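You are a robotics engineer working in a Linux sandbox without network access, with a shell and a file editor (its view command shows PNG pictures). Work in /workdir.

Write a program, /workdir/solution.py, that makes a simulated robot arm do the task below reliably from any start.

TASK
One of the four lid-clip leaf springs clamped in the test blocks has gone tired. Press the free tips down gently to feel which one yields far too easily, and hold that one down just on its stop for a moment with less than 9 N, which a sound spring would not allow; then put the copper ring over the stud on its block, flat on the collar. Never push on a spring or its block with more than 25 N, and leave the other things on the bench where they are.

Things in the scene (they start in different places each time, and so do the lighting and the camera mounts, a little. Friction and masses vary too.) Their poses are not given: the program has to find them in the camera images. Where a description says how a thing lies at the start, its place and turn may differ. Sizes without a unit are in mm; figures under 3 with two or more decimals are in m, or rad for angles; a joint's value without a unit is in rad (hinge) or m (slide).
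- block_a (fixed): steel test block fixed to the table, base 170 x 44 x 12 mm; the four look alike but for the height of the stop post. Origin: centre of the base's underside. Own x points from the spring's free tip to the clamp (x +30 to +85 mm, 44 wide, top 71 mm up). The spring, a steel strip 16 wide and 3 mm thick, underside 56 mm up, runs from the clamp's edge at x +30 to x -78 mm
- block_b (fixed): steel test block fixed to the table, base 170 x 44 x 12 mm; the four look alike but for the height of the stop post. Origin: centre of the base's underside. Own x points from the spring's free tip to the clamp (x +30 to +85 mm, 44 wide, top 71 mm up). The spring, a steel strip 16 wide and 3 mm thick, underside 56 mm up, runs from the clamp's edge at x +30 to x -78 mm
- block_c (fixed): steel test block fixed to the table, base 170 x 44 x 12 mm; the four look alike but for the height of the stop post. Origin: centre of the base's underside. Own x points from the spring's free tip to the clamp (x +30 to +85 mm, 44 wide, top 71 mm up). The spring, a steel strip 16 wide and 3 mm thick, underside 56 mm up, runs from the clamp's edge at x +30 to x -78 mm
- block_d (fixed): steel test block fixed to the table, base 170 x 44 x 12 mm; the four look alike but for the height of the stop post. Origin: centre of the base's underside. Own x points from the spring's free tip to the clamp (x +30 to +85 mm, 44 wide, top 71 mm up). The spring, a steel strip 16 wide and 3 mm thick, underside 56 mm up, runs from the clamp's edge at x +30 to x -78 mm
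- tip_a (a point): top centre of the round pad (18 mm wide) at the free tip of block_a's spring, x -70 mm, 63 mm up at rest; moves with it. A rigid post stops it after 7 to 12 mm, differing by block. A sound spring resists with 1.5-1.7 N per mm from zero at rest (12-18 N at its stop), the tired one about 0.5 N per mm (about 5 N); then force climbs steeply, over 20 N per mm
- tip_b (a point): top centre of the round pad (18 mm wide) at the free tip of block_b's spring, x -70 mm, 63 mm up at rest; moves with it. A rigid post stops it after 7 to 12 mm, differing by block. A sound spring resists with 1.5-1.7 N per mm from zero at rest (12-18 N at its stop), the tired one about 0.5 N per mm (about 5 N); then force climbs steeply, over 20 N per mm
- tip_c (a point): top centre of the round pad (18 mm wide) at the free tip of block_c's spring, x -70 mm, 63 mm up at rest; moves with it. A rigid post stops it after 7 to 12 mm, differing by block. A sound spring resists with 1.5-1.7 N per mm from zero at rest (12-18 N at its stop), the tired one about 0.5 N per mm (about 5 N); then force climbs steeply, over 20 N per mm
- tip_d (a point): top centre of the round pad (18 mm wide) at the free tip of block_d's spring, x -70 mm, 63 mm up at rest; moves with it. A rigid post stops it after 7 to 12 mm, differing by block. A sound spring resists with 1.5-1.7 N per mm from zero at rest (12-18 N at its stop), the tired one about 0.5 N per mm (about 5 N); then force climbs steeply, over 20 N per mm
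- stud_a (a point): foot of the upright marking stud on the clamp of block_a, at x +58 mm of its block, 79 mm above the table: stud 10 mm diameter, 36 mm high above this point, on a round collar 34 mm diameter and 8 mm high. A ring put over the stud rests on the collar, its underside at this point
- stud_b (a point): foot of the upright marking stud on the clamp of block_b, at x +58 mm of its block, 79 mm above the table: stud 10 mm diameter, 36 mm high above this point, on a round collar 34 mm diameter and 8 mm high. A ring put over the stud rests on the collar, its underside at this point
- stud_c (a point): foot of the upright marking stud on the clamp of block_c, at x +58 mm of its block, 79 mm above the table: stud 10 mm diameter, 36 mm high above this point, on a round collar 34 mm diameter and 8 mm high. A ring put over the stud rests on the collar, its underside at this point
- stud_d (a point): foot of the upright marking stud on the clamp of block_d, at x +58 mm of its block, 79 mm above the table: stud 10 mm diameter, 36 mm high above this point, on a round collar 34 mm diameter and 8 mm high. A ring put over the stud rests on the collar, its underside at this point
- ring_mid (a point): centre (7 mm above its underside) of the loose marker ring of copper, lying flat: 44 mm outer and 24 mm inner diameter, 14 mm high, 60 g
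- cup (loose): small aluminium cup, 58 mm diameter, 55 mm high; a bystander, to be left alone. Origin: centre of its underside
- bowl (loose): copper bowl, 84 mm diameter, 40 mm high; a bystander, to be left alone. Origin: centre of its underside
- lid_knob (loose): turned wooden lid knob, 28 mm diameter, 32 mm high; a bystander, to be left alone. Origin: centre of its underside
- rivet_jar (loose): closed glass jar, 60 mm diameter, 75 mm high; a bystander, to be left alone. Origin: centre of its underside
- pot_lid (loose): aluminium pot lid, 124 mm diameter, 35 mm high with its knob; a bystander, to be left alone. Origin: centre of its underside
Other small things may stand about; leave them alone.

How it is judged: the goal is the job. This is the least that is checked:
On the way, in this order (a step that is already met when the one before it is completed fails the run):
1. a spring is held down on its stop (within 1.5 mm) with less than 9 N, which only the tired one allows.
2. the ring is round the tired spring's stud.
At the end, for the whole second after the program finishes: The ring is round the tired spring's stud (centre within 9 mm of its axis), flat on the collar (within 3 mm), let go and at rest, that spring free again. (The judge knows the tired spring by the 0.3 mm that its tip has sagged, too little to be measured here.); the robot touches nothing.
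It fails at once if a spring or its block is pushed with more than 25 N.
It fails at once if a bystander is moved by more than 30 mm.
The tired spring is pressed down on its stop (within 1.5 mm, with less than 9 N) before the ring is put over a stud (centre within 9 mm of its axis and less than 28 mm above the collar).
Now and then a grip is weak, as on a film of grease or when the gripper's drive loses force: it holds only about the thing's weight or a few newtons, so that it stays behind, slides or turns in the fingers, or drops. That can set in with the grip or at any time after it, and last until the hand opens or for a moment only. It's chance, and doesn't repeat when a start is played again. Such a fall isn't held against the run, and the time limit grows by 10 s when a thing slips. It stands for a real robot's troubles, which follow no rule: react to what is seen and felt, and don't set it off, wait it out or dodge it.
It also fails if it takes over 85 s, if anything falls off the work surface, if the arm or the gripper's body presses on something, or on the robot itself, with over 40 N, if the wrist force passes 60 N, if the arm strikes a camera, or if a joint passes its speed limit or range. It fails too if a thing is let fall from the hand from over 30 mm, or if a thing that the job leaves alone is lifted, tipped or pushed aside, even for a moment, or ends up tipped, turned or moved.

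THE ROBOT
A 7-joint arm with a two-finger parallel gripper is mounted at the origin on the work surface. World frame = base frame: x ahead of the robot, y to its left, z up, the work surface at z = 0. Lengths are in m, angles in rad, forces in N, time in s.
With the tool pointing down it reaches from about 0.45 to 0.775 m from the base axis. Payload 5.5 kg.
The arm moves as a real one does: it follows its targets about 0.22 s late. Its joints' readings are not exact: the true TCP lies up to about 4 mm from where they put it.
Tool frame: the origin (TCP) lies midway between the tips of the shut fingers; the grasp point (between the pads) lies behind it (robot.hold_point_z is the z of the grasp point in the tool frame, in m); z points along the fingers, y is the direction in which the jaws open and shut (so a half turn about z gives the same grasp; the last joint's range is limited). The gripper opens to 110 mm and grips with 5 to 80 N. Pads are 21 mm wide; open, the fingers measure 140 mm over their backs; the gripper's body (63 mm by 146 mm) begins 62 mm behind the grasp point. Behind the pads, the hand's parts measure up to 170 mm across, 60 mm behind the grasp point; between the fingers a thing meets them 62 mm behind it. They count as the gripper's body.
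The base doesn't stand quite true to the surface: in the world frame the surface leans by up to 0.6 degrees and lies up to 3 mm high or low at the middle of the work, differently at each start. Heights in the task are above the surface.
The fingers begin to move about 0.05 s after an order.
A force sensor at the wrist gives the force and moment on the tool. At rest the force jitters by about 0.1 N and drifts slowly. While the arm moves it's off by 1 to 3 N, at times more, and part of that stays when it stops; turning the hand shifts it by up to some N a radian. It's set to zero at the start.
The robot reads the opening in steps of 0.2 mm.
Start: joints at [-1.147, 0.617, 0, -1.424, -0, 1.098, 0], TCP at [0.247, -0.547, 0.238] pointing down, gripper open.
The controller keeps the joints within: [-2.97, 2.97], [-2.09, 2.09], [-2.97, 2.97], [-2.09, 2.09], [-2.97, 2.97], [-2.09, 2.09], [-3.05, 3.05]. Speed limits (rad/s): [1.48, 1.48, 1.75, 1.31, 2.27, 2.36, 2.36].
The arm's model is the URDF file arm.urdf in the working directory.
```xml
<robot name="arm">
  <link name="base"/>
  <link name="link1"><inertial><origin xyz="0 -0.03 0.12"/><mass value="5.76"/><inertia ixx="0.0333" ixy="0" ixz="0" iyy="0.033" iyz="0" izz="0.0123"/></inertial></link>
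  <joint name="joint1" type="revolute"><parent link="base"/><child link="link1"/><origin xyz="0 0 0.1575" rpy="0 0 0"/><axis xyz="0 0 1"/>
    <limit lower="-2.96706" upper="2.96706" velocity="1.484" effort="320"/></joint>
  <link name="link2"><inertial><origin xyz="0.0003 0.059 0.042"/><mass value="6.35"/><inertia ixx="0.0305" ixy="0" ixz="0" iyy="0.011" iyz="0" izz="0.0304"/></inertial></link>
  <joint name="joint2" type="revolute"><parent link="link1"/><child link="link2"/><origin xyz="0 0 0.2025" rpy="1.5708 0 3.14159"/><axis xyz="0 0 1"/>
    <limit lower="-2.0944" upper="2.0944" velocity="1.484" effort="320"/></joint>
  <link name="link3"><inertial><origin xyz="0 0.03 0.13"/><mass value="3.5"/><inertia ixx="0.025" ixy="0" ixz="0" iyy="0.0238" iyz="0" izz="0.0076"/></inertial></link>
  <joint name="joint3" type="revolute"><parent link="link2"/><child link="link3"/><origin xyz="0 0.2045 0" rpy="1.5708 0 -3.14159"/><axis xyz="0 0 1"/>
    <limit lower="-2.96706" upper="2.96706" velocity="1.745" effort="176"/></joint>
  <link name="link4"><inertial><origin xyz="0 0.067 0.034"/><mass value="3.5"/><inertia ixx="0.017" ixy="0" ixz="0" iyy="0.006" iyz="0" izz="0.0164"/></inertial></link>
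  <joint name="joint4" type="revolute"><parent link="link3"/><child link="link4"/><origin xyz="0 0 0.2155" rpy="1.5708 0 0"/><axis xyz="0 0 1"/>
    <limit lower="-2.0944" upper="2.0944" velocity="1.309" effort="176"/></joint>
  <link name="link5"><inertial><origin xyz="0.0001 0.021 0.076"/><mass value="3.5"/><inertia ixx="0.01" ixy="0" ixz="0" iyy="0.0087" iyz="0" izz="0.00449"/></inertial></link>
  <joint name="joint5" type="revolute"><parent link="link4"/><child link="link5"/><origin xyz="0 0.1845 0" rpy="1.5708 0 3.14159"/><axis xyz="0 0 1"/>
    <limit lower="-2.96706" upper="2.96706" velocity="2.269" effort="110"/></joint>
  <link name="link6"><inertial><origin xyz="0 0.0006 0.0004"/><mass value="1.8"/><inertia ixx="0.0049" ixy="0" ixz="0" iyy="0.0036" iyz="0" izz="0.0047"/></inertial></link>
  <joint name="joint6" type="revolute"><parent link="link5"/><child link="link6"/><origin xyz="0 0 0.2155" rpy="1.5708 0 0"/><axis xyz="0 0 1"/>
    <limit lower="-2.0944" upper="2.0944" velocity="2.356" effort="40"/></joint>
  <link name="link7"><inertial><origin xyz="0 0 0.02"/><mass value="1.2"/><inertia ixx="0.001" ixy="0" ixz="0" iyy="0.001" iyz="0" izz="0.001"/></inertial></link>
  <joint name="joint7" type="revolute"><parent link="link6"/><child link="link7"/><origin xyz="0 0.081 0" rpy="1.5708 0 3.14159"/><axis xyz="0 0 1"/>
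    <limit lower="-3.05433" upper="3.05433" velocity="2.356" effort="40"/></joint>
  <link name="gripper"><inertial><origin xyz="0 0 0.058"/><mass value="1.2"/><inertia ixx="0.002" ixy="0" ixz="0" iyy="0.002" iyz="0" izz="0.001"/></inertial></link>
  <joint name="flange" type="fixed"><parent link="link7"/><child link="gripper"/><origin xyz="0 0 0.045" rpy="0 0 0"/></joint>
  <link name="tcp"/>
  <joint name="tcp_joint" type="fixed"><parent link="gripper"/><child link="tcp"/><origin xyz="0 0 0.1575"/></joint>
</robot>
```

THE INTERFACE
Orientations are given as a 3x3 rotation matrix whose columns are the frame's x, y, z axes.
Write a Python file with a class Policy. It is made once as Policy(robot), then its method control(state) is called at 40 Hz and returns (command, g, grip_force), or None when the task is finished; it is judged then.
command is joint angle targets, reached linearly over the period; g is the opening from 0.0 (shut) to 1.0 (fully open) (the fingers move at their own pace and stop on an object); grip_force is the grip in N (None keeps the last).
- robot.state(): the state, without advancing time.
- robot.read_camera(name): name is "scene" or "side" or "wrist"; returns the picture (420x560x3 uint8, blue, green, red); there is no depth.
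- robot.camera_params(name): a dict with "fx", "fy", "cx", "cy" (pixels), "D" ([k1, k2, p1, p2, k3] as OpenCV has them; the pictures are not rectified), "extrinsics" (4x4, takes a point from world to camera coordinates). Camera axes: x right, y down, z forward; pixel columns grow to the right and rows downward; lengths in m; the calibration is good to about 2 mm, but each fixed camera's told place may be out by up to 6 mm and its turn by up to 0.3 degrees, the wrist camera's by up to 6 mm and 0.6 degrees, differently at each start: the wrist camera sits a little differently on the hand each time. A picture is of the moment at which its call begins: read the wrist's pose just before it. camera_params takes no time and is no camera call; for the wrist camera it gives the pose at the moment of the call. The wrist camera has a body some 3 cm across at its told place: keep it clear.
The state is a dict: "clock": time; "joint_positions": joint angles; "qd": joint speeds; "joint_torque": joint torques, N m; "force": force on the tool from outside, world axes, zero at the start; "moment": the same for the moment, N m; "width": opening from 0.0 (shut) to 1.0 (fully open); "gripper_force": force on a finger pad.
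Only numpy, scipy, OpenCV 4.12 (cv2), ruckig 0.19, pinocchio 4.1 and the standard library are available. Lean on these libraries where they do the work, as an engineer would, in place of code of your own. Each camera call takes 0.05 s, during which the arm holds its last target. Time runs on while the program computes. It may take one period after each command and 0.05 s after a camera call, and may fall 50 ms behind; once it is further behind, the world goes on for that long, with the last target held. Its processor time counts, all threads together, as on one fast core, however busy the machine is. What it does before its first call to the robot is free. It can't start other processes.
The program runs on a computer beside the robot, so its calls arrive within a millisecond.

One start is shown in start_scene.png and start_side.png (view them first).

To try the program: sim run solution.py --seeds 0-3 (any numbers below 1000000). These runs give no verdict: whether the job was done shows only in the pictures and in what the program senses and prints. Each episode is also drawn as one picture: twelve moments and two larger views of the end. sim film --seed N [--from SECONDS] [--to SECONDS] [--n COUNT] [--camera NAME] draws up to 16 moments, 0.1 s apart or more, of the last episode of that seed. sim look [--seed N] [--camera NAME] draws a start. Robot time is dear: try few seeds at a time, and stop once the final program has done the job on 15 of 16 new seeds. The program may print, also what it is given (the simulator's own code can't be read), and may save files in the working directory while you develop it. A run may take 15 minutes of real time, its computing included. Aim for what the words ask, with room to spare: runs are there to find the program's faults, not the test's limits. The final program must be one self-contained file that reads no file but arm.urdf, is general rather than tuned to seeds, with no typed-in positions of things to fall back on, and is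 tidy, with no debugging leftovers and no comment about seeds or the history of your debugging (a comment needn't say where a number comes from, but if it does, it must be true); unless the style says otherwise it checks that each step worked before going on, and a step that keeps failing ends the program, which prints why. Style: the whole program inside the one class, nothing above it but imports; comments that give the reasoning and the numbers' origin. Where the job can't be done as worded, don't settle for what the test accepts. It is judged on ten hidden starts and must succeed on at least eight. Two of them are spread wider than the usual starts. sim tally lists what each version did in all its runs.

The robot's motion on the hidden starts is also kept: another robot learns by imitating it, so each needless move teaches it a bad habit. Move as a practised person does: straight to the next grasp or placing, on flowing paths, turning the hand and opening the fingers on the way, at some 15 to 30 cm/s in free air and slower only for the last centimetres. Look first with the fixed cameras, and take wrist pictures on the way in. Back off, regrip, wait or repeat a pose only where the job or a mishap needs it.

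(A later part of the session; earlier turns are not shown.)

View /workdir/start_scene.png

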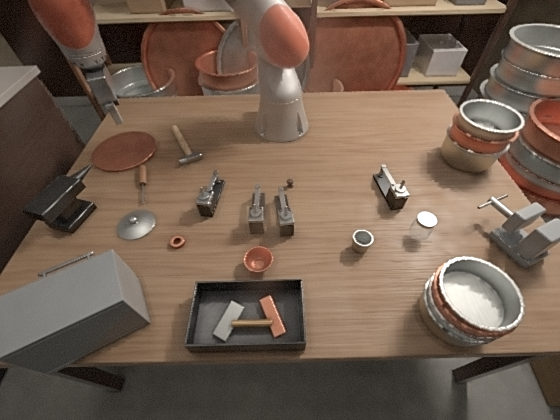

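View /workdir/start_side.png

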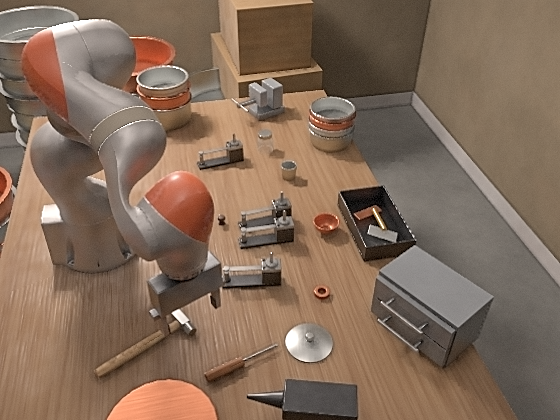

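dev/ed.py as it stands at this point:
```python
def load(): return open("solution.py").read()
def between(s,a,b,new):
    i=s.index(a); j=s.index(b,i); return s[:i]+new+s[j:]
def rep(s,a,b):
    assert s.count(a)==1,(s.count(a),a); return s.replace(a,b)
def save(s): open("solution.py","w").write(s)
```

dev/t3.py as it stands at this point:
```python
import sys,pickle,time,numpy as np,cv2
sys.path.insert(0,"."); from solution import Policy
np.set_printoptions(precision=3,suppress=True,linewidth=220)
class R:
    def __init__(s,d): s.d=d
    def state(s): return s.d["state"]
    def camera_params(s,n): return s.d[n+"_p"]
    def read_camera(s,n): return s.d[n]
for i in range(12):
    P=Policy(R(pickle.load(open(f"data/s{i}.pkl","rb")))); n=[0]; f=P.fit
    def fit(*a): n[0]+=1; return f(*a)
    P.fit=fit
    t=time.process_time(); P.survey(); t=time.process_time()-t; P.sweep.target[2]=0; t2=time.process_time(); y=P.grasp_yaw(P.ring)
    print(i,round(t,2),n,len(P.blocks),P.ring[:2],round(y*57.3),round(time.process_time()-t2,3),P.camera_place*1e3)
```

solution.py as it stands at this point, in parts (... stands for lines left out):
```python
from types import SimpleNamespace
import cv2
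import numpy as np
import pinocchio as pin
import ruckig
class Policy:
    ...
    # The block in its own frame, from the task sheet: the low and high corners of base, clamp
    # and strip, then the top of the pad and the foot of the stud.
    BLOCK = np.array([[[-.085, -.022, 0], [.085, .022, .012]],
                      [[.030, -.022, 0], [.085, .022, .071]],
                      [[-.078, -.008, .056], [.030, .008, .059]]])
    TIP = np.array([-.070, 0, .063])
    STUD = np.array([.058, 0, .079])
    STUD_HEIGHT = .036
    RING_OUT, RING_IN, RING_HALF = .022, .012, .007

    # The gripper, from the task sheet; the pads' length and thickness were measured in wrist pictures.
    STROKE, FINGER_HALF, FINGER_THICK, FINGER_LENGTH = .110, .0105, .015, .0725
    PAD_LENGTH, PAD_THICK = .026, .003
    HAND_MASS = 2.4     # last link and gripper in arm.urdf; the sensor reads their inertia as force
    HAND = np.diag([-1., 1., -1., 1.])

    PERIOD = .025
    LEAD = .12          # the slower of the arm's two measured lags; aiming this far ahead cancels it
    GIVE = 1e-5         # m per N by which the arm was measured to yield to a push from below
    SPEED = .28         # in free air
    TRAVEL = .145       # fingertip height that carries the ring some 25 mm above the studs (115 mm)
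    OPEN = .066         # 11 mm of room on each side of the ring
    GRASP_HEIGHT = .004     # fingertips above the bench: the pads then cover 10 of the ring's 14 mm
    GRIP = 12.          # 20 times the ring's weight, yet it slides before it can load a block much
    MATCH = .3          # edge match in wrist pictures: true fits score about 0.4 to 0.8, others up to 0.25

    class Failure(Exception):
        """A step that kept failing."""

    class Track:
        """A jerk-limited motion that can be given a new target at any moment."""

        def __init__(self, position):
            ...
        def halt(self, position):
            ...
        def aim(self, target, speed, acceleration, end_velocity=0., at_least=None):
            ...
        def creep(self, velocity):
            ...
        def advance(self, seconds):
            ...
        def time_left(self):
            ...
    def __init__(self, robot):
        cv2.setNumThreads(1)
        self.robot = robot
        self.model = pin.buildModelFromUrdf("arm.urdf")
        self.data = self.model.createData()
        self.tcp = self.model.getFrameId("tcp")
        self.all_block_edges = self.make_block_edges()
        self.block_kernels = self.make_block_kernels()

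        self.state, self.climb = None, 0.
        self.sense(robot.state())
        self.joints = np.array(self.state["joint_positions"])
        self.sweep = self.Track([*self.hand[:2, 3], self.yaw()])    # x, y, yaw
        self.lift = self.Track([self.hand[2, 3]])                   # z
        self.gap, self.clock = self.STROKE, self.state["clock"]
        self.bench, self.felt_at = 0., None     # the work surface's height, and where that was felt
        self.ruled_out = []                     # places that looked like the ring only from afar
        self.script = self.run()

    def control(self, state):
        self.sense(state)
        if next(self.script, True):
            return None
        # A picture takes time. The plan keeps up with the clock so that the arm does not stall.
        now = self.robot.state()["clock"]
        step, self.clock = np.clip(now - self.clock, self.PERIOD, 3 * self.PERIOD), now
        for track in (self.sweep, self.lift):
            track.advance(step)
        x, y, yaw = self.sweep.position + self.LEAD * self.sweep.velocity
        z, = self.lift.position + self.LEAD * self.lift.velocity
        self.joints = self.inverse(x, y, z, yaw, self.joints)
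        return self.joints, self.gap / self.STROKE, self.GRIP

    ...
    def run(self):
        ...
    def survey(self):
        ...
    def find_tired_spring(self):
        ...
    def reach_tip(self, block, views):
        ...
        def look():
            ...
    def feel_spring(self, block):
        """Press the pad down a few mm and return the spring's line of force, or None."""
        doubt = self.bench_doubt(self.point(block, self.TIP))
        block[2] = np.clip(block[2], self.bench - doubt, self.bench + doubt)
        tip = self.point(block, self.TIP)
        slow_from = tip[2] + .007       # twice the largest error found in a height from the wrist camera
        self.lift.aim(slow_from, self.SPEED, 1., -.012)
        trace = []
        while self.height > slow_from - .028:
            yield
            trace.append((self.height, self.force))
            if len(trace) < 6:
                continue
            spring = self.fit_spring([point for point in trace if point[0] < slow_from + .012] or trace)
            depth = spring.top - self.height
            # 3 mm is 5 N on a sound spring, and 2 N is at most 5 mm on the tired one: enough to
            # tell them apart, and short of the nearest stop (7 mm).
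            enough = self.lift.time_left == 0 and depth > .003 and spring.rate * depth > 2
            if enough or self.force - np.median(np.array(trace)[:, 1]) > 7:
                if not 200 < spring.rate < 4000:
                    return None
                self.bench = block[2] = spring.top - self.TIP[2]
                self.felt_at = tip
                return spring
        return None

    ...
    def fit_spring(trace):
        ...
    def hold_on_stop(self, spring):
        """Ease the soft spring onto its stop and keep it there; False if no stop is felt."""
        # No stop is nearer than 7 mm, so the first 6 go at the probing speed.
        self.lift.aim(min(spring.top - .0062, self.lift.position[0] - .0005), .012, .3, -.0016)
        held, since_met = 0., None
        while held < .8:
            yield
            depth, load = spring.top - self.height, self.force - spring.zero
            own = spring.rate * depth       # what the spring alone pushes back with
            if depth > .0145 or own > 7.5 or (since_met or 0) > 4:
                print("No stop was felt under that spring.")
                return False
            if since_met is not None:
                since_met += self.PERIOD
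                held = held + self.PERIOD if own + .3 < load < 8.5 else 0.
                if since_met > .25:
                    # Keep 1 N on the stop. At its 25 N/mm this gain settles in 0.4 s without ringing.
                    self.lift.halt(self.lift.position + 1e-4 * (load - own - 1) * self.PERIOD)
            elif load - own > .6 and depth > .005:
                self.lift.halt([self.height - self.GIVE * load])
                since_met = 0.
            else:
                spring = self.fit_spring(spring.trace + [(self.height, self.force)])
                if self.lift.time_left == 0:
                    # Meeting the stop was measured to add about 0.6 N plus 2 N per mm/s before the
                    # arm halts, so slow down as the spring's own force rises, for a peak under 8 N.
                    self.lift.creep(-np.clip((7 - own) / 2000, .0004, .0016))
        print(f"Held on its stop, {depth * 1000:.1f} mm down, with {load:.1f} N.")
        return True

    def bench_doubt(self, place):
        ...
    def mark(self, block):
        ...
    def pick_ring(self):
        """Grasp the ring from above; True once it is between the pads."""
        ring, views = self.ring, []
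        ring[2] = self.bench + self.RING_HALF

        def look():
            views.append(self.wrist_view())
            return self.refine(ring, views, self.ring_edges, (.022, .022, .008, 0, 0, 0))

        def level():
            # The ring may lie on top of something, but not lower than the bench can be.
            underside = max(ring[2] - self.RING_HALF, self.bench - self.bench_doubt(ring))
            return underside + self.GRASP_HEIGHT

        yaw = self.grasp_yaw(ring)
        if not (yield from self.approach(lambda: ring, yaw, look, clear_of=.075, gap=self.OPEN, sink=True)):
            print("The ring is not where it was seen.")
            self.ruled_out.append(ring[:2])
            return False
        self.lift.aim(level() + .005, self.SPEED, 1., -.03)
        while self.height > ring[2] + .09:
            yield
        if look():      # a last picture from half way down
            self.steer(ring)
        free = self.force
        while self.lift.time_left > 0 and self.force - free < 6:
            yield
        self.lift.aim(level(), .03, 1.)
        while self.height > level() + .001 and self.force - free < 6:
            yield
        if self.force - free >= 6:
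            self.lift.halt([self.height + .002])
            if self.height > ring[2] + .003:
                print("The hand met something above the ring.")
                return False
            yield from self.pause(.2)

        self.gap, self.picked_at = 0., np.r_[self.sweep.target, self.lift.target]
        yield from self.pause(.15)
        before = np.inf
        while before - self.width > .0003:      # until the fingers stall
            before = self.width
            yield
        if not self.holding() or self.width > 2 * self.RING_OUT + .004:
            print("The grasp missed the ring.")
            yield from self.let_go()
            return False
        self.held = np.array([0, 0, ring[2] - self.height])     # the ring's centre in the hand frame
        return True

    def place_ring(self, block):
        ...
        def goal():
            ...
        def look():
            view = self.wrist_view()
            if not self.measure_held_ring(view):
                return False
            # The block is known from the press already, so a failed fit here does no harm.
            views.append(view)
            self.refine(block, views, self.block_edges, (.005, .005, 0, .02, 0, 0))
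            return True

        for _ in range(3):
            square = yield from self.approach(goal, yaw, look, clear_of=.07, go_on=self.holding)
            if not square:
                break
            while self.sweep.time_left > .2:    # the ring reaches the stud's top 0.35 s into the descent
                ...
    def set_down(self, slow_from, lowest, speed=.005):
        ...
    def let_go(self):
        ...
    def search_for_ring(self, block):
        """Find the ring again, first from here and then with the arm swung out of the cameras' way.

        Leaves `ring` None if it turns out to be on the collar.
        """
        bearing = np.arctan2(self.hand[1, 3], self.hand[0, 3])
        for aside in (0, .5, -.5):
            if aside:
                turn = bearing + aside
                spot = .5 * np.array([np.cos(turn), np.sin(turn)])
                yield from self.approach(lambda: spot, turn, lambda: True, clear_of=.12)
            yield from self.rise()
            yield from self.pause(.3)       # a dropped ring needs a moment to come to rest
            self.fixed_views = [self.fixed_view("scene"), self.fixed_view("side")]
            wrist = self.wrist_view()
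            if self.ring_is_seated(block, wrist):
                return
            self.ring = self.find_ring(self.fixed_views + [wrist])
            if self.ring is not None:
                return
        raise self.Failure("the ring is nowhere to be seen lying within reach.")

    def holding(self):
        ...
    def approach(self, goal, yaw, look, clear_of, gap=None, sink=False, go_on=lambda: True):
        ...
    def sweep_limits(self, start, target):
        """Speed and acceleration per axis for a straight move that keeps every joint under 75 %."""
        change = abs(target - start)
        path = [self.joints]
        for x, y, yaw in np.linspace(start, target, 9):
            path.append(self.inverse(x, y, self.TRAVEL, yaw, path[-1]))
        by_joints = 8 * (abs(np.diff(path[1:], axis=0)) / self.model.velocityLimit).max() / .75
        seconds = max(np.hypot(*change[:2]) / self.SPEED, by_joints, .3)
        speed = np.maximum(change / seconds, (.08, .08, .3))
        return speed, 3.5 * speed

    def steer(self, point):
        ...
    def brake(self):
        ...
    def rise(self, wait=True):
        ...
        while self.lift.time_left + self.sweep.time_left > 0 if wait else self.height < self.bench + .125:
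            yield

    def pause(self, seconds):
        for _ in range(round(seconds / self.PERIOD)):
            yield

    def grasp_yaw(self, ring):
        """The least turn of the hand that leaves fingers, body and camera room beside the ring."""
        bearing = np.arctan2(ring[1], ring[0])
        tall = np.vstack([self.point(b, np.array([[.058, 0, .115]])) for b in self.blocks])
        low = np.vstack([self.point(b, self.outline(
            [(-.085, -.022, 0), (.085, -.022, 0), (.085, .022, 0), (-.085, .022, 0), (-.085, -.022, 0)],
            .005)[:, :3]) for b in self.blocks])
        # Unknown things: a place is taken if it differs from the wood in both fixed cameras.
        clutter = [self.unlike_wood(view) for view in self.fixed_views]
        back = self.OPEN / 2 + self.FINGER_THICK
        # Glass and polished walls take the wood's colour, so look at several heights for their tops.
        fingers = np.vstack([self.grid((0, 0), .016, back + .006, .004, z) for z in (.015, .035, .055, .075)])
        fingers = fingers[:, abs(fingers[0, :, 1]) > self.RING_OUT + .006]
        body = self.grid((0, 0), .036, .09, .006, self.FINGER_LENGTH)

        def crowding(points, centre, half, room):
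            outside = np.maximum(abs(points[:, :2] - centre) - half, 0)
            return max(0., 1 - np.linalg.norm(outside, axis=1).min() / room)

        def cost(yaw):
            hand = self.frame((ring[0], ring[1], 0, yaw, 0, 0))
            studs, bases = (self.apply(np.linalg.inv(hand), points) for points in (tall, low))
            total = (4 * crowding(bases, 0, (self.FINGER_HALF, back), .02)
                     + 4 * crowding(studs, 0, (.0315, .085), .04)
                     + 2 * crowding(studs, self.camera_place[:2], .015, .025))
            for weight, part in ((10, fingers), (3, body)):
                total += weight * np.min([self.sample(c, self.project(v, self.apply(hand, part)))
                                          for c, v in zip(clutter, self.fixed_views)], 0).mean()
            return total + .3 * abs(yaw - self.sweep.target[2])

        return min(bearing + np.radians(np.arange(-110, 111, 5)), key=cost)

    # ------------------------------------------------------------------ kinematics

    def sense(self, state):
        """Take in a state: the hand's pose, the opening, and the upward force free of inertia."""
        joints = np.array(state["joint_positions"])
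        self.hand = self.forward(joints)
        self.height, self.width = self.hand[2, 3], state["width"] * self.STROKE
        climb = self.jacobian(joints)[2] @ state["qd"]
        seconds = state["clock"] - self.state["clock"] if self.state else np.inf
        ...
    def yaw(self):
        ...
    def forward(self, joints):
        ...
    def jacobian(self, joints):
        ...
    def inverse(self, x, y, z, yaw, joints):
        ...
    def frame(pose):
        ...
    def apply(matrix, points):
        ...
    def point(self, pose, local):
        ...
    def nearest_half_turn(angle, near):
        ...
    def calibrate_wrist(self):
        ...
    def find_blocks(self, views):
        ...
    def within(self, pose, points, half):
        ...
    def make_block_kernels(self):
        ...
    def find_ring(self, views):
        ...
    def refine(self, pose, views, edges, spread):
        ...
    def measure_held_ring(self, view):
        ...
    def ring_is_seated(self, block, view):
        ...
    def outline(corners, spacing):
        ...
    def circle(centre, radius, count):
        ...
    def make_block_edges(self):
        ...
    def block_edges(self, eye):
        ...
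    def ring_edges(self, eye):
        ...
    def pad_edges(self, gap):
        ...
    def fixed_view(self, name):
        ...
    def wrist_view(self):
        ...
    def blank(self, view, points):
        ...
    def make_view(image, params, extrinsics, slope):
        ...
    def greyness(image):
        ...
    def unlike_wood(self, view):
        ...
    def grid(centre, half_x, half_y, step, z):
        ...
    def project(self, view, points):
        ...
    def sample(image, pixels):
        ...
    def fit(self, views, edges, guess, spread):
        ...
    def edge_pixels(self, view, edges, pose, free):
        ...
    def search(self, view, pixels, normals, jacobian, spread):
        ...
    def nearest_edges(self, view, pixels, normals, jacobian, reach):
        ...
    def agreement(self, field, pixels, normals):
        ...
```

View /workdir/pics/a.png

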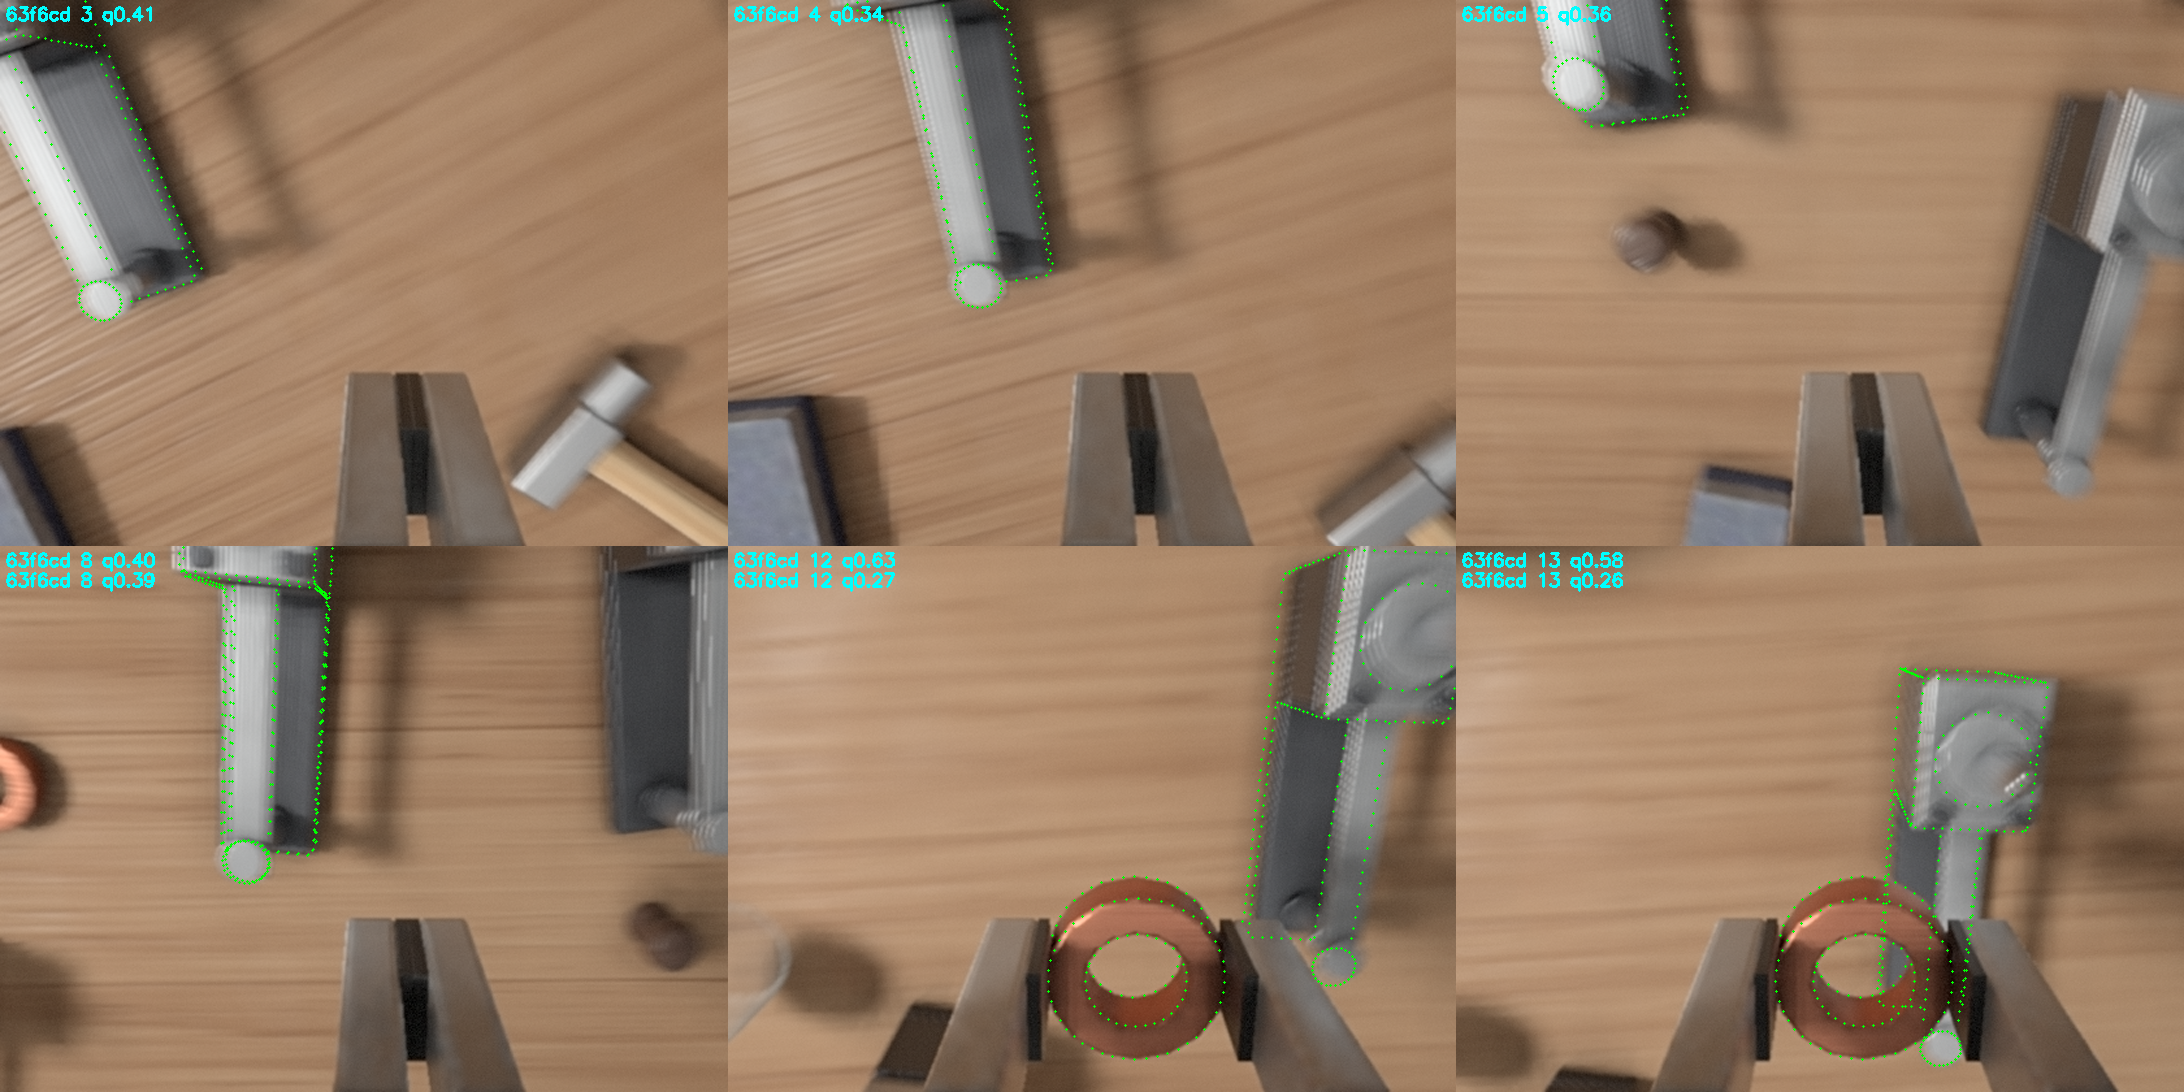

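```bash
cd /workdir; cat > dev/e7.py <<'E'
from ed import *
s=load()
s=between(s,"    PERIOD = .025","    class Failure",'''    PERIOD = .025
    LEAD = .12              # the slower of the arm's two measured lags; aiming this far ahead cancels it
    GIVE = 1e-5             # m per N by which the arm was measured to yield to a push from below
    SPEED = .28             # in free air
    TRAVEL = .145           # fingertip height that carries the ring some 25 mm above the studs (115 mm)
    OPEN = .066             # 11 mm of room on each side of the ring
    GRASP_HEIGHT = .004     # fingertips above the bench: the pads then cover 10 of the ring's 14 mm
    GRIP = 10.              # ample for a 0.6 N ring, and light so that it gives way if it snags
    MATCH = .3              # edge match in sharp wrist pictures: about 0.4 to 0.8 if true, to 0.25 if not

''')
s=rep(s,"# twice the largest error found in a height from the wrist camera","# heights from the wrist camera were found up to 4.5 mm low")
s=rep(s,'''        # No stop is nearer than 7 mm, so the first 6 go at the probing speed.
        self.lift.aim(min(spring.top - .0062,''','''        # No stop is nearer than 7 mm and the top is known to 1 mm, so 5.7 mm go at the probing speed.
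        self.lift.aim(min(spring.top - .0057,''')
s=rep(s,'''            while self.sweep.time_left > .2:    # the ring''','''            if not views:       # speed can blur the block, so look once more on arrival
                while self.sweep.time_left > 0:
                    yield
                if look():
                    self.steer(goal())
            while self.sweep.time_left > .2:    # the ring''')
s=rep(s,"turn = bearing + aside\n","turn = np.clip(bearing + aside, -1, 1)\n")
s=rep(s,"that keeps every joint under 75 %.","that takes 70 % of any joint's speed at most.")
s=rep(s,".max() / .75",".max() / .7")
s=between(s,"    def grasp_yaw","    # ------------------------------------------------------------------ kinematics",'''    def grasp_yaw(self, ring):
        """The least turn of the hand that leaves fingers, body and camera room beside the ring."""
        rim = self.outline([(-.085, -.022, 0), (.085, -.022, 0), (.085, .022, 0),
                            (-.085, .022, 0), (-.085, -.022, 0)], .005)[:, :3]
        bases = np.vstack([self.point(block, rim) for block in self.blocks])
        studs = np.vstack([self.point(block, self.STUD) for block in self.blocks])
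        back, camera = self.OPEN / 2 + self.FINGER_THICK, self.camera_place

        # Other things have no model: a place is taken if it differs from the wood in both fixed
        # cameras. Glass and polished walls take the wood's colour, so the fingers' room is checked
        # at several heights, where the tops of such things show.
        clutter = [self.unlike_wood(view) for view in self.fixed_views]
        fingers = np.vstack([self.grid((0, 0), .016, back + .006, .004, z) for z in (.015, .035, .055, .075)])
        parts = ((10, fingers[:, abs(fingers[0, :, 1]) > self.RING_OUT + .006]),
                 (3, self.grid((0, 0), .036, .09, .006, self.FINGER_LENGTH)),
                 (1, self.grid(camera, .024, .024, .006, camera[2] - .015)))

        def crowding(points, centre, half, room):
            """0 if the points keep `room` from a rectangle, rising to 1 where they touch it."""
            outside = np.maximum(abs(points[:, :2] - centre) - half, 0)
            return max(0., 1 - np.linalg.norm(outside, axis=1).min() / room)

        def cost(yaw):
            hand = self.frame((ring[0], ring[1], 0, yaw, 0, 0))
            low, tall = (self.apply(np.linalg.inv(hand), points) for points in (bases, studs))
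            total = (4 * crowding(low, 0, (self.FINGER_HALF, back), .02)
                     + 4 * crowding(tall, 0, (.0315, .085), .04)        # the body is 63 by 170 mm
                     + 2 * crowding(tall, camera[:2], .015, .025))
            for weight, part in parts:
                total += weight * np.min([self.sample(taken, self.project(view, self.apply(hand, part)))
                                          for taken, view in zip(clutter, self.fixed_views)], 0).mean()
            return total + .3 * abs(yaw - self.sweep.target[2])

        return min(np.arctan2(ring[1], ring[0]) + np.radians(np.arange(-110, 111, 5)), key=cost)

''')
s=rep(s,"    STUD_HEIGHT = .036\n","")
s=rep(s,"        self.script = self.run()","""        self.blocks, self.ring, self.fixed_views = [], None, []     # poses found, and the pictures used
        self.mount = self.camera_place = None   # the wrist camera on the hand, once calibrated
        self.held = self.picked_at = None       # the ring's centre in the hand frame; where it was grasped
        self.limits = None                      # speeds and accelerations of the running level move
        self.script = self.run()""")
s=rep(s,"     # the ring's centre in the hand frame\n        return True","\n        return True")
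s=rep(s,"        if next(self.script, True):\n            return None\n","        try:\n            next(self.script)\n        except StopIteration:\n            return None\n")
save(s)
E
python3 dev/e7.py; python3 dev/t3.py | cut -c1-50; sed -n '490,$p' solution.py; awk 'length>120{print FILENAME": "FNR": "length}' solution.py
```

```text
0 1.81 [17] 4 [0.61  0.208] -1 0.09 [ 75.814  10.8
1 1.61 [33] 4 [0.626 0.195] -3 0.047 [ 74.962   5.
2 1.73 [35] 4 [ 0.681 -0.181] -15 0.085 [ 77.119  
3 2.04 [35] 4 [0.623 0.237] 1 0.107 [ 72.215   9.5
4 1.49 [17] 4 [ 0.613 -0.223] -25 0.05 [ 71.451   
5 1.64 [25] 4 [0.614 0.358] 0 0.074 [ 68.603  11.1
6 1.36 [17] 4 [ 0.703 -0.149] -17 0.044 [ 72.895  
7 1.38 [25] 4 [0.533 0.269] 32 0.044 [ 72.601   7.
8 1.29 [17] 4 [0.636 0.266] -2 0.043 [ 74.171   7.
9 1.43 [31] 4 [0.547 0.347] -23 0.045 [ 72.399  11
10 1.42 [27] 4 [ 0.537 -0.293] -4 0.047 [ 76.137  
11 1.28 [17] 4 [0.545 0.159] -4 0.046 [ 77.291  11
            self.sweep.aim(self.sweep.position + .2 * self.sweep.velocity, speed, 1.5 * acceleration)

    def rise(self, wait=True):
        """Go straight up to travel height; without `wait`, return once clear of the studs."""
        self.lift.aim(self.bench + self.TRAVEL, self.SPEED, 1.2)
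        while self.lift.time_left + self.sweep.time_left > 0 if wait else self.height < self.bench + .125:
            yield

    def pause(self, seconds):
        for _ in range(round(seconds / self.PERIOD)):
            yield

    def grasp_yaw(self, ring):
        """The least turn of the hand that leaves fingers, body and camera room beside the ring."""
        rim = self.outline([(-.085, -.022, 0), (.085, -.022, 0), (.085, .022, 0),
                            (-.085, .022, 0), (-.085, -.022, 0)], .005)[:, :3]
        bases = np.vstack([self.point(block, rim) for block in self.blocks])
        studs = np.vstack([self.point(block, self.STUD) for block in self.blocks])
        back, camera = self.OPEN / 2 + self.FINGER_THICK, self.camera_place

        # Other things have no model: a place is taken if it differs from the wood in both fixed
        # cameras. Glass and polished walls take the wood's colour, so the fingers' room is checked
        # at several heights, where the tops of such things show.
        clutter = [self.unlike_wood(view) for view in self.fixed_views]
        fingers = np.vstack([self.grid((0, 0), .016, back + .006, .004, z) for z in (.015, .035, .055, .075)])
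        parts = ((10, fingers[:, abs(fingers[0, :, 1]) > self.RING_OUT + .006]),
                 (3, self.grid((0, 0), .036, .09, .006, self.FINGER_LENGTH)),
                 (1, self.grid(camera, .024, .024, .006, camera[2] - .015)))

        def crowding(points, centre, half, room):
            """0 if the points keep `room` from a rectangle, rising to 1 where they touch it."""
            outside = np.maximum(abs(points[:, :2] - centre) - half, 0)
            return max(0., 1 - np.linalg.norm(outside, axis=1).min() / room)

        def cost(yaw):
            hand = self.frame((ring[0], ring[1], 0, yaw, 0, 0))
            low, tall = (self.apply(np.linalg.inv(hand), points) for points in (bases, studs))
            total = (4 * crowding(low, 0, (self.FINGER_HALF, back), .02)
                     + 4 * crowding(tall, 0, (.0315, .085), .04)        # the body is 63 by 170 mm
                     + 2 * crowding(tall, camera[:2], .015, .025))
            for weight, part in parts:
                total += weight * np.min([self.sample(taken, self.project(view, self.apply(hand, part)))
                                          for taken, view in zip(clutter, self.fixed_views)], 0).mean()
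            return total + .3 * abs(yaw - self.sweep.target[2])

        return min(np.arctan2(ring[1], ring[0]) + np.radians(np.arange(-110, 111, 5)), key=cost)

    # ------------------------------------------------------------------ kinematics

    def sense(self, state):
        """Take in a state: the hand's pose, the opening, and the upward force free of inertia."""
        joints = np.array(state["joint_positions"])
        self.hand = self.forward(joints)
        self.height, self.width = self.hand[2, 3], state["width"] * self.STROKE
        climb = self.jacobian(joints)[2] @ state["qd"]
        seconds = state["clock"] - self.state["clock"] if self.state else np.inf
        self.force = state["force"][2] + self.HAND_MASS * (climb - self.climb) / max(seconds, self.PERIOD)
        self.state, self.climb = state, climb

    def yaw(self):
        return np.arctan2(self.hand[1, 0], self.hand[0, 0])

    def forward(self, joints):
        pin.framesForwardKinematics(self.model, self.data, joints)
        return self.data.oMf[self.tcp].homogeneous @ self.HAND

    def jacobian(self, joints):
        return pin.computeFrameJacobian(self.model, self.data, joints, self.tcp, pin.LOCAL_WORLD_ALIGNED)

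    def inverse(self, x, y, z, yaw, joints):
        """Joint angles for the hand pointing down, by Newton steps; joint 3 keeps the elbow up.

        The elbow's range keeps the wrist between about 0.42 and 0.79 m from the base axis, so
        beyond those radii the hand leans (the wrist is 0.2835 m behind the fingertips).
        """
        radius, soft = np.hypot(x, y), .006
        excess = soft * (np.logaddexp(0, (.423 - radius) / soft) - np.logaddexp(0, (radius - .78) / soft))
        lean = pin.exp3(np.arcsin(excess / .2835) * np.array([-y, x, 0]) / radius)
        rotation = lean @ pin.rpy.rpyToMatrix(0, 0, yaw)
        joints, moving = joints.copy(), [0, 1, 3, 4, 5, 6]
        for _ in range(4):
            hand = self.forward(joints)
            error = np.r_[(x, y, z) - hand[:3, 3], pin.log3(rotation @ hand[:3, :3].T)]
            joints[moving] += np.linalg.solve(self.jacobian(joints)[:, moving], error)
        return np.clip(joints, self.model.lowerPositionLimit + .015, self.model.upperPositionLimit - .015)

    @staticmethod
    def frame(pose):
        matrix = np.eye(4)
        matrix[:3, :3] = pin.rpy.rpyToMatrix(float(pose[5]), float(pose[4]), float(pose[3]))
        matrix[:3, 3] = pose[:3]
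        return matrix

    @staticmethod
    def apply(matrix, points):
        return points @ matrix[:3, :3].T + matrix[:3, 3]

    def point(self, pose, local):
        return self.apply(self.frame(pose), local)

    @staticmethod
    def nearest_half_turn(angle, near):
        return near + (angle - near + np.pi / 2) % np.pi - np.pi / 2

    # ------------------------------------------------------------------ finding things

    def calibrate_wrist(self):
        """Correct the wrist camera's told place (up to 6 mm out) from the open pads it sees."""
        for _ in range(3):
            params = self.robot.camera_params("wrist")
            self.mount = np.array(params["extrinsics"]) @ self.hand     # hand frame to camera
            view = self.make_view(self.robot.read_camera("wrist"), params, self.mount, .045)
            edges = self.pad_edges(self.width)
            pose, match = self.fit([view], lambda eye: edges, np.zeros(6), (.009, .009, .007, .012, 0, 0))
            if match > self.MATCH:
                self.mount = self.mount @ self.frame(pose)
                break
        else:
            print("The pads were not recognised; using the wrist camera's told place.")
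        self.camera_place = np.linalg.inv(self.mount)[:3, 3]

    def find_blocks(self, views):
        """Poses of up to four blocks: grey shapes in the scene picture, confirmed by their edges."""
        layers = [self.grid((.5, 0), .3, .66, self.block_kernels.step, z) for z in (.065, .012)]
        grey = cv2.GaussianBlur(self.greyness(views[0].image), (0, 0), .7)
        top, base = (self.sample(grey, self.project(views[0], layer)) for layer in layers)
        grid, yaws = layers[0], self.block_kernels.yaws
        scores = np.array([cv2.filter2D(top, -1, upper) + cv2.filter2D(base, -1, lower)
                           for upper, lower in self.block_kernels.pairs])
        for score, yaw in zip(scores, yaws):
            for part in (self.TIP, self.STUD):      # both ends have to be within reach
                radius = np.hypot(grid[..., 0] + np.cos(yaw) * part[0], grid[..., 1] + np.sin(yaw) * part[0])
                score[(radius < .35) | (radius > .83)] = -1

        tried = []
        for _ in range(70):
            turn, row, column = np.unravel_index(scores.argmax(), scores.shape)
            guess = np.array([*grid[row, column, :2], 0, yaws[turn], 0, 0])
            # Each camera is fitted by itself: their calibrations can disagree by over a centimetre.
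            poses, matches = zip(*(self.fit([view], self.block_edges, guess, (.02, .02, 0, .16, 0, 0))
                                   for view in views))
            tried.append((np.mean(matches), np.average(poses, 0, np.maximum(matches, .01) ** 2)))
            if np.mean(matches) > .34:      # blocks score about 0.4 to 0.55, other things up to 0.25
                if sum(match > .34 for match, _ in tried) == 4:
                    break
                scores[:, self.within(guess, grid, (.12, .05))] = -1
            else:
                similar = np.cos(yaws - yaws[turn]) > .9
                scores[similar[:, None, None] & self.within(guess, grid, (.02, .02))] = -1

        # A block hidden from one camera scores half; the wrist camera has the last word on those.
        blocks = []
        for match, pose in sorted(tried, key=lambda item: -item[0]):
            if match > .2 and not any(self.within(block, pose[:3], (.12, .05)) for block in blocks):
                blocks.append(pose)
        return blocks[:4]

    def within(self, pose, points, half):
        """Whether points lie over the rectangle of the given half sizes round a pose."""
        return (abs(self.apply(np.linalg.inv(self.frame(pose)), points)[..., :2]) < half).all(-1)

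    def make_block_kernels(self):
        """Per yaw, the filters for strip and clamp seen from above, and for the base."""
        step, yaws, pairs = .006, np.radians(np.arange(-180, 180, 15)), []
        u, v = np.meshgrid(*2 * [np.arange(-19, 20) * step], indexing="ij")
        for yaw in yaws:
            x, y = np.cos(yaw) * u + np.sin(yaw) * v, np.cos(yaw) * v - np.sin(yaw) * u
            strip, clamp, base, near, wide_strip, wide_clamp, wide_base = (
                (x > x0) & (x < x1) & (abs(y) < half) for x0, x1, half in (
                    (-.078, .03, .008), (.03, .085, .022), (-.085, .03, .022), (-.105, .105, .042),
                    (-.085, .03, .015), (.022, .093, .03), (-.09, .09, .027)))
            strip, clamp, base, round_top, round_base = (
                part / part.sum() for part in (strip, clamp, base, near & ~wide_strip & ~wide_clamp, near & ~wide_base))
            pairs.append(((strip + clamp) / 2 - round_top, .4 * (base - round_base)))
        return SimpleNamespace(step=step, yaws=yaws, pairs=pairs)

    def find_ring(self, views):
        """The ring's pose on the bench, or None: a red spot with a dark hole, confirmed by its rims."""
        step = .003
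        grid = self.grid((.5, 0), .33, .66, step, .012)
        reach = np.hypot(grid[..., 0], grid[..., 1])
        radius = np.hypot(*np.meshgrid(*2 * [np.arange(-13, 14) * step]))
        disc, around, face, hole = (band / band.sum() for band in (
            (radius >= r0) & (radius < r1) for r0, r1 in ((0, .022), (.027, .04), (.013, .021), (0, .009))))
        found = []
        for view in views:
            pixels = self.project(view, grid)
            _, green, red = cv2.split(np.log(self.sample(view.image, pixels).astype(np.float32) + 25))
            score = cv2.filter2D(red - green, -1, disc - around) + .3 * cv2.filter2D(green, -1, face - hole)
            score *= cv2.erode(self.sample(view.clear, pixels), np.ones((9, 9))) * (reach > .35) * (reach < .83)
            for place in self.ruled_out:
                score[np.linalg.norm(grid[..., :2] - place, axis=2) < .02] = -1
            for _ in range(4):
                row, column = np.unravel_index(score.argmax(), score.shape)
                cv2.circle(score, (int(column), int(row)), 10, -1, cv2.FILLED)
                guess = (*grid[row, column, :2], self.RING_HALF, 0, 0, 0)
                poses, matches = zip(*(self.fit([v], self.ring_edges, guess, (.016, .016, 0, 0, 0, 0)) for v in views))
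                if max(matches) > .42:
                    found.append((sum(sorted(matches)[-2:]), np.average(poses, 0, np.maximum(matches, .01) ** 4)))
            if any(total > .9 for total, _ in found):       # plain in two pictures
                break
        return max(found, key=lambda item: item[0])[1] if found else None

    def refine(self, pose, views, edges, spread):
        """Improve `pose` in place from the newest wrist picture and the earlier ones that fitted."""
        better, match = self.fit(views, edges, pose, spread)
        if match < self.MATCH:
            views.pop()
            return False
        pose[:] = better
        return True

    def measure_held_ring(self, view):
        """Update where the ring sits in the hand and blank it in the view; False if it is askew."""
        guess = (*self.apply(view.hand, self.held), self.yaw(), 0, 0)
        pose, match = self.fit([view], self.ring_edges, guess, (.008, .008, .007, 0, .2, 0))
        # Tilted by 0.25 rad, the ring still passes the stud with 5 mm to spare on each side.
        if match < self.MATCH or abs(pose[4]) > .25:
            return False
        self.held = self.apply(np.linalg.inv(view.hand), pose[:3])
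        rims = [self.circle((0, 0, z), self.RING_OUT + .002, 24)[:, :3] for z in (-self.RING_HALF, self.RING_HALF)]
        self.blank(view, self.point(pose, np.vstack(rims)))
        return True

    def ring_is_seated(self, block, view):
        """Whether the ring is seen lying flat on the collar, round the stud."""
        seat = self.point(block, self.STUD) + (0, 0, self.RING_HALF)
        pose, match = self.fit([view], self.ring_edges, (*seat, 0, 0, 0), (.009, .009, .004, 0, 0, 0))
        off = pose[:3] - seat
        # The bare collar is round too, but grey; copper's red is some 1.5 times its green.
        face = self.circle(pose[:3] + (0, 0, self.RING_HALF), (self.RING_IN + self.RING_OUT) / 2, 24)[:, :3]
        _, green, red = np.median(self.sample(view.image, self.project(view, face[None]))[0], 0)
        if match < self.MATCH or red < 1.2 * green or np.hypot(*off[:2]) > .009 or abs(off[2]) > .005:
            return False
        print(f"The ring is on the collar, {np.hypot(*off[:2]) * 1000:.1f} mm off the stud's axis.")
        return True

    # ------------------------------------------------------------------ edge models

    @staticmethod
    def outline(corners, spacing):
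        """Points along a chain of straight edges, each with its direction (N x 6)."""
        rows = []
        for a, b in zip(np.array(corners[:-1]), np.array(corners[1:])):
            length = np.linalg.norm(b - a)
            count = max(1, round(length / spacing))
            share = (np.arange(count)[:, None] + .5) / count
            rows.append(np.hstack([a + share * (b - a), np.tile((b - a) / length, (count, 1))]))
        return np.vstack(rows)

    @staticmethod
    def circle(centre, radius, count):
        """Points round a level circle, each with its direction (N x 6)."""
        angle = np.arange(count) * 2 * np.pi / count
        c, s, zero = np.cos(angle), np.sin(angle), np.zeros(count)
        return np.c_[centre + radius * np.c_[c, s, zero], -s, c, zero]

    def make_block_edges(self):
        """Points on the block's edges, with their directions.

        Rounded edges show 0.4 to 0.7 mm inside the stated sizes; with these insets the heights
        that the fit gives agree with those felt.
        """
        line, step = self.outline, .005
        end, front, half, strip = .085 - .0007, .030 + .0007, .022 - .0007, .008 - .0004
        edges = [self.circle(self.TIP, .009 - .0004, 28), self.circle(self.STUD, .017 - .0007, 24),
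                 line([(front, -half, .071), (end, -half, .071), (end, half, .071),
                       (front, half, .071), (front, -half, .071)], step / 1.5),
                 line([(-end, -half, 0), (end, -half, 0), (end, half, 0), (-end, half, 0), (-end, -half, 0)], step),
                 line([(front, -half, .012), (-end, -half, .012), (-end, half, .012), (front, half, .012)], step)]
        for side in (-1, 1):
            edges += [line([(-.062, side * strip, .058), (front, side * strip, .058)], step),
                      line([(front, side * half, .012), (front, side * half, .071)], step),
                      line([(end, side * half, 0), (end, side * half, .071)], step)]
        return np.vstack(edges)

    def block_edges(self, eye):
        """The block's edges that its own body does not hide from an eye in its frame."""
        points = self.all_block_edges[:, :3]
        solid = self.BLOCK + np.array([[.0014], [-.0014]])      # shrunk, so that no box hides its own rim
        solid[:2, 0, 2] = -.01
        cross = (solid[:, :, None] - points) / (eye - points + 1e-9)
        enter, leave = cross.min(1).max(2), cross.max(1).min(2)
        return self.all_block_edges[~((enter < leave) & (leave > 0)).any(0)]

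    def ring_edges(self, eye):
        """The ring's rims as seen from an eye in its frame (origin at its centre).

        It is faceted and rounded: in wrist pictures its top face is 1 mm smaller in radius than
        stated, and its foot 0.4 mm.
        """
        top, foot = np.array([0, 0, self.RING_HALF]), np.array([0, 0, -.9 * self.RING_HALF])
        outer, inner = self.circle(foot, self.RING_OUT - .0004, 48), self.circle(foot, self.RING_IN, 24)
        facing = ((eye - outer[:, :3])[:, :2] * outer[:, :2]).sum(1) > 0
        at_top = inner[:, :2] + (eye[:2] - inner[:, :2]) * (top - foot)[2] / (eye - foot)[2]
        through = np.linalg.norm(at_top, axis=1) < self.RING_IN
        return np.vstack([self.circle(top, self.RING_OUT - .001, 48), self.circle(top, self.RING_IN, 32),
                          outer[facing], inner[through]])

    def pad_edges(self, gap):
        """The edges of the two finger pads that the wrist camera sees, in the hand frame."""
        x, z, edges = self.FINGER_HALF, self.PAD_LENGTH, []
        for side in (-1, 1):
            face, back, outside = (side * (gap / 2 + d) for d in (0, self.PAD_THICK, self.FINGER_THICK))
            edges += [self.outline([(x, outside, z), (x, outside, 0), (x, face, 0), (-x, face, 0), (-x, face, z),
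                                    (-x, back, z), (x, back, z), (x, back, 0)], .001)]
        return np.vstack(edges)

    # ------------------------------------------------------------------ pictures

    def fixed_view(self, name):
        params = self.robot.camera_params(name)
        return self.make_view(self.robot.read_camera(name), params, np.array(params["extrinsics"]), .08)

    def wrist_view(self):
        """A wrist picture with the fingers and the gripper's body blanked."""
        hand = self.forward(np.array(self.robot.state()["joint_positions"]))
        params = self.robot.camera_params("wrist")
        view = self.make_view(self.robot.read_camera("wrist"), params, self.mount @ np.linalg.inv(hand), .045)
        view.hand, x, inner = hand, self.FINGER_HALF + .001, self.width / 2 - .001
        outer = inner + self.FINGER_THICK + .003
        for box in (((-x, x), (inner, outer), (-.001, self.FINGER_LENGTH)),
                    ((-x, x), (-inner, -outer), (-.001, self.FINGER_LENGTH)),
                    ((0, .023), (-.085, .085), (self.FINGER_LENGTH,))):
            self.blank(view, self.apply(hand, np.stack(np.meshgrid(*box), -1).reshape(-1, 3)))
        return view

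    def blank(self, view, points):
        cv2.fillConvexPoly(view.clear, cv2.convexHull(self.project(view, points).round().astype(np.int32)), 0)

    @staticmethod
    def make_view(image, params, extrinsics, slope):
        """A picture with its camera and its edges.

        `tensor` is the colour structure tensor. `field` is the edges' direction as a double angle,
        saturating at `slope` (a share of the picture's brightness per pixel, above most wood grain),
        so that real edges count alike under any lighting. Close views have softer edges.
        """
        smooth = cv2.GaussianBlur(image.astype(np.float32), (0, 0), .7)
        scale = 1 / (8 * slope * np.sqrt(3) * max(float(np.median(image[::8, ::8])), 1.))
        gx, gy = cv2.Sobel(smooth, -1, 1, 0, scale=scale), cv2.Sobel(smooth, -1, 0, 1, scale=scale)
        xx, yy, xy = (cv2.transform(a * b, np.ones((1, 3))) for a, b in ((gx, gx), (gy, gy), (gx, gy)))
        norm = 1 / (xx + yy + 1)
        view = SimpleNamespace(**params)
        view.extrinsics, view.eye = extrinsics, np.linalg.inv(extrinsics)[:3, 3]
        view.image, view.clear = image, np.ones(image.shape[:2], np.float32)
        view.tensor, view.field = cv2.merge([xx, yy, xy]), cv2.merge([(xx - yy) * norm, 2 * xy * norm])
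        view.blurred = cv2.GaussianBlur(view.field, (0, 0), 1.)
        return view

    @staticmethod
    def greyness(image):
        """0 on the bench's wood, 1 on bare steel: the loss of colour against the surroundings."""
        blue, _, red = cv2.split(image.astype(np.float32))
        colour = (red - blue) / (red + blue + 20)
        wood = cv2.medianBlur(np.clip(colour * 400, 0, 255).astype(np.uint8), 61) / np.float32(400)
        return np.clip(1.4 - 1.6 * colour / np.maximum(wood, .06), 0, 1)

    def unlike_wood(self, view):
        """0 on the wood and in its light shadows, 1 on things of another colour or much darker."""
        wood = np.median(self.sample(view.image, self.project(view, self.grid((.55, 0), .2, .4, .02, 0))), (0, 1))
        blue, green, red = cv2.split(np.log((view.image + np.float32(15)) / np.float32(wood + 15)))
        return np.clip(np.maximum(5 * abs(red - blue), -2.2 * green) - .8, 0, 1)

    @staticmethod
    def grid(centre, half_x, half_y, step, z):
        x, y = np.meshgrid(centre[0] + np.arange(-half_x, half_x + step / 2, step),
                           centre[1] + np.arange(-half_y, half_y + step / 2, step), indexing="ij")
        return np.dstack([x, y, np.full_like(x, z)])

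    def project(self, view, points):
        """Pixels of world points (an array of any shape ending in 3), by OpenCV's lens model."""
        local = self.apply(view.extrinsics, points)
        depth = np.maximum(local[..., 2], .02)
        x, y = local[..., 0] / depth, local[..., 1] / depth
        r2 = np.minimum(x * x + y * y, 4)
        k1, k2, p1, p2, k3 = view.D
        radial = 1 + r2 * (k1 + r2 * (k2 + r2 * k3))
        u = x * radial + 2 * p1 * x * y + p2 * (r2 + 2 * x * x)
        v = y * radial + 2 * p2 * x * y + p1 * (r2 + 2 * y * y)
        return np.stack([view.fx * u + view.cx, view.fy * v + view.cy], -1)

    @staticmethod
    def sample(image, pixels):
        return cv2.remap(image, pixels.astype(np.float32), None, cv2.INTER_LINEAR)

    # ------------------------------------------------------------------ edge fitting

    def fit(self, views, edges, guess, spread):
        """Fit a model's edges to pictures. Returns the pose and its match in the last picture.

        `spread` is how far each pose value may be from the guess (0: fixed). A grid search over
        that range finds the right edges in the last picture, and robust least squares over all
        the pictures then settles on them.
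        """
        guess, spread = np.array(guess, float), np.array(spread, float)
        free = np.flatnonzero(spread)
        pose, prior = guess.copy(), (3 / spread[free]) ** 2
        seen = self.edge_pixels(views[-1], edges, pose, free)
        if seen is None:
            return guess, 0.
        pose[free] += self.search(views[-1], *seen, spread[free])
        for reach in (3., 2., 1.5, 1.5):        # pixels
            seen = [self.edge_pixels(view, edges, pose, free) for view in views]
            if seen[-1] is None:
                return guess, 0.
            parts = [self.nearest_edges(view, *s, reach) for view, s in zip(views, seen) if s is not None]
            rows, miss, merit = map(np.concatenate, zip(*parts))
            step = np.zeros(len(free))
            for _ in range(3):
                weight = merit ** 2 / (1 + ((miss - rows @ step) / (.5 * reach)) ** 2)
                step = np.linalg.solve(rows.T * weight @ rows + np.diag(prior),
                                       rows.T @ (weight * miss) + prior * (guess - pose)[free])
            pose[free] += step
        pixels, normals, jacobian = seen[-1]
        return pose, float(self.agreement(views[-1].field, (pixels + jacobian @ step)[None], normals)[0])

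    def edge_pixels(self, view, edges, pose, free):
        """Pixels, normals and pixel Jacobian (N x 2 x free) of the edges in sight; None if too few."""
        matrix = self.frame(pose)
        model = edges(self.apply(np.linalg.inv(matrix), view.eye))
        pixels = self.project(view, self.apply(matrix, model[:, :3]))
        seen = self.sample(view.clear, pixels[None])[0] > .99
        if seen.sum() < 50:
            return None
        points, directions, pixels = model[seen, :3], model[seen, 3:], pixels[seen]
        along = self.project(view, self.apply(matrix, points + 1e-4 * directions)) - pixels
        normals = along[:, ::-1] * (1, -1) / (np.linalg.norm(along, axis=1, keepdims=True) + 1e-12)
        moved = [self.project(view, self.point(pose + 1e-5 * np.eye(6)[i], points)) for i in free]
        return pixels, normals, (np.stack(moved, -1) - pixels[..., None]) / 1e-5

    def search(self, view, pixels, normals, jacobian, spread):
        """The change of pose within `spread` that matches best, tried in steps of about 3 pixels."""
        # The first two values, x and y, shift the picture; the others are tried without their shift.
        mean, basis = jacobian.mean(0), np.eye(len(spread))
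        basis[:2, 2:] = -np.linalg.solve(mean[:, :2], mean[:, 2:])
        steps = np.round(spread * np.sqrt(((jacobian @ basis) ** 2).sum(1).mean(0)) / 3).astype(int)
        steps = np.minimum(steps, (14, 14, 2, 3)[:len(steps)])      # bounds the work
        axes = [np.arange(-n, n + 1) * s / max(n, 1) for n, s in zip(steps, spread)]
        changes = np.stack(np.meshgrid(*axes), -1).reshape(-1, len(spread)) @ basis.T
        field = view.blurred * view.clear[..., None]
        # Sift all changes with some of the points, then judge the best with every point.
        for some, keep in ((slice(None, None, 1 + len(changes) * len(pixels) // 400000), 300), (slice(None), 1)):
            shifts = changes.astype(np.float32) @ jacobian[some].reshape(-1, len(spread)).T.astype(np.float32)
            trials = shifts.reshape(len(changes), -1, 2) + pixels[some].astype(np.float32)
            changes = changes[np.argsort(-self.agreement(field, trials, normals[some]))[:keep]]
        return changes[0]

    def nearest_edges(self, view, pixels, normals, jacobian, reach):
        """Per model point: its row of the Jacobian, the offset to the best edge across it, its merit."""
        offsets = np.arange(-2 * reach, 2 * reach + .1, .5)
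        xx, yy, xy = cv2.split(self.sample(view.tensor, pixels[:, None] + offsets[:, None] * normals[:, None]))
        nx, ny = normals[:, :1], normals[:, 1:]
        strength = np.sqrt(abs(xx * nx * nx + yy * ny * ny + 2 * xy * nx * ny))
        left, mid, right, offsets = strength[:, :-2], strength[:, 1:-1], strength[:, 2:], offsets[1:-1]
        merit = ((mid >= left) & (mid > right)) * mid / (mid + 1) * np.exp(-.5 * (offsets / reach) ** 2)
        best = np.arange(len(pixels)), merit.argmax(1)
        bend = np.minimum((left - 2 * mid + right)[best], -1e-6)
        miss = offsets[best[1]] + np.clip(.25 * (left - right)[best] / bend, -.25, .25)
        return np.einsum("ni,nik->nk", normals, jacobian), miss, merit[best]

    def agreement(self, field, pixels, normals):
        """Mean match (-1 to 1) of the model's edge directions with the picture's, per row of pixels."""
        double = np.c_[normals[:, 0] ** 2 - normals[:, 1] ** 2, 2 * normals[:, 0] * normals[:, 1]]
        return self.sample(field, pixels).reshape(len(pixels), -1) @ double.ravel().astype(np.float32) / len(normals)
```

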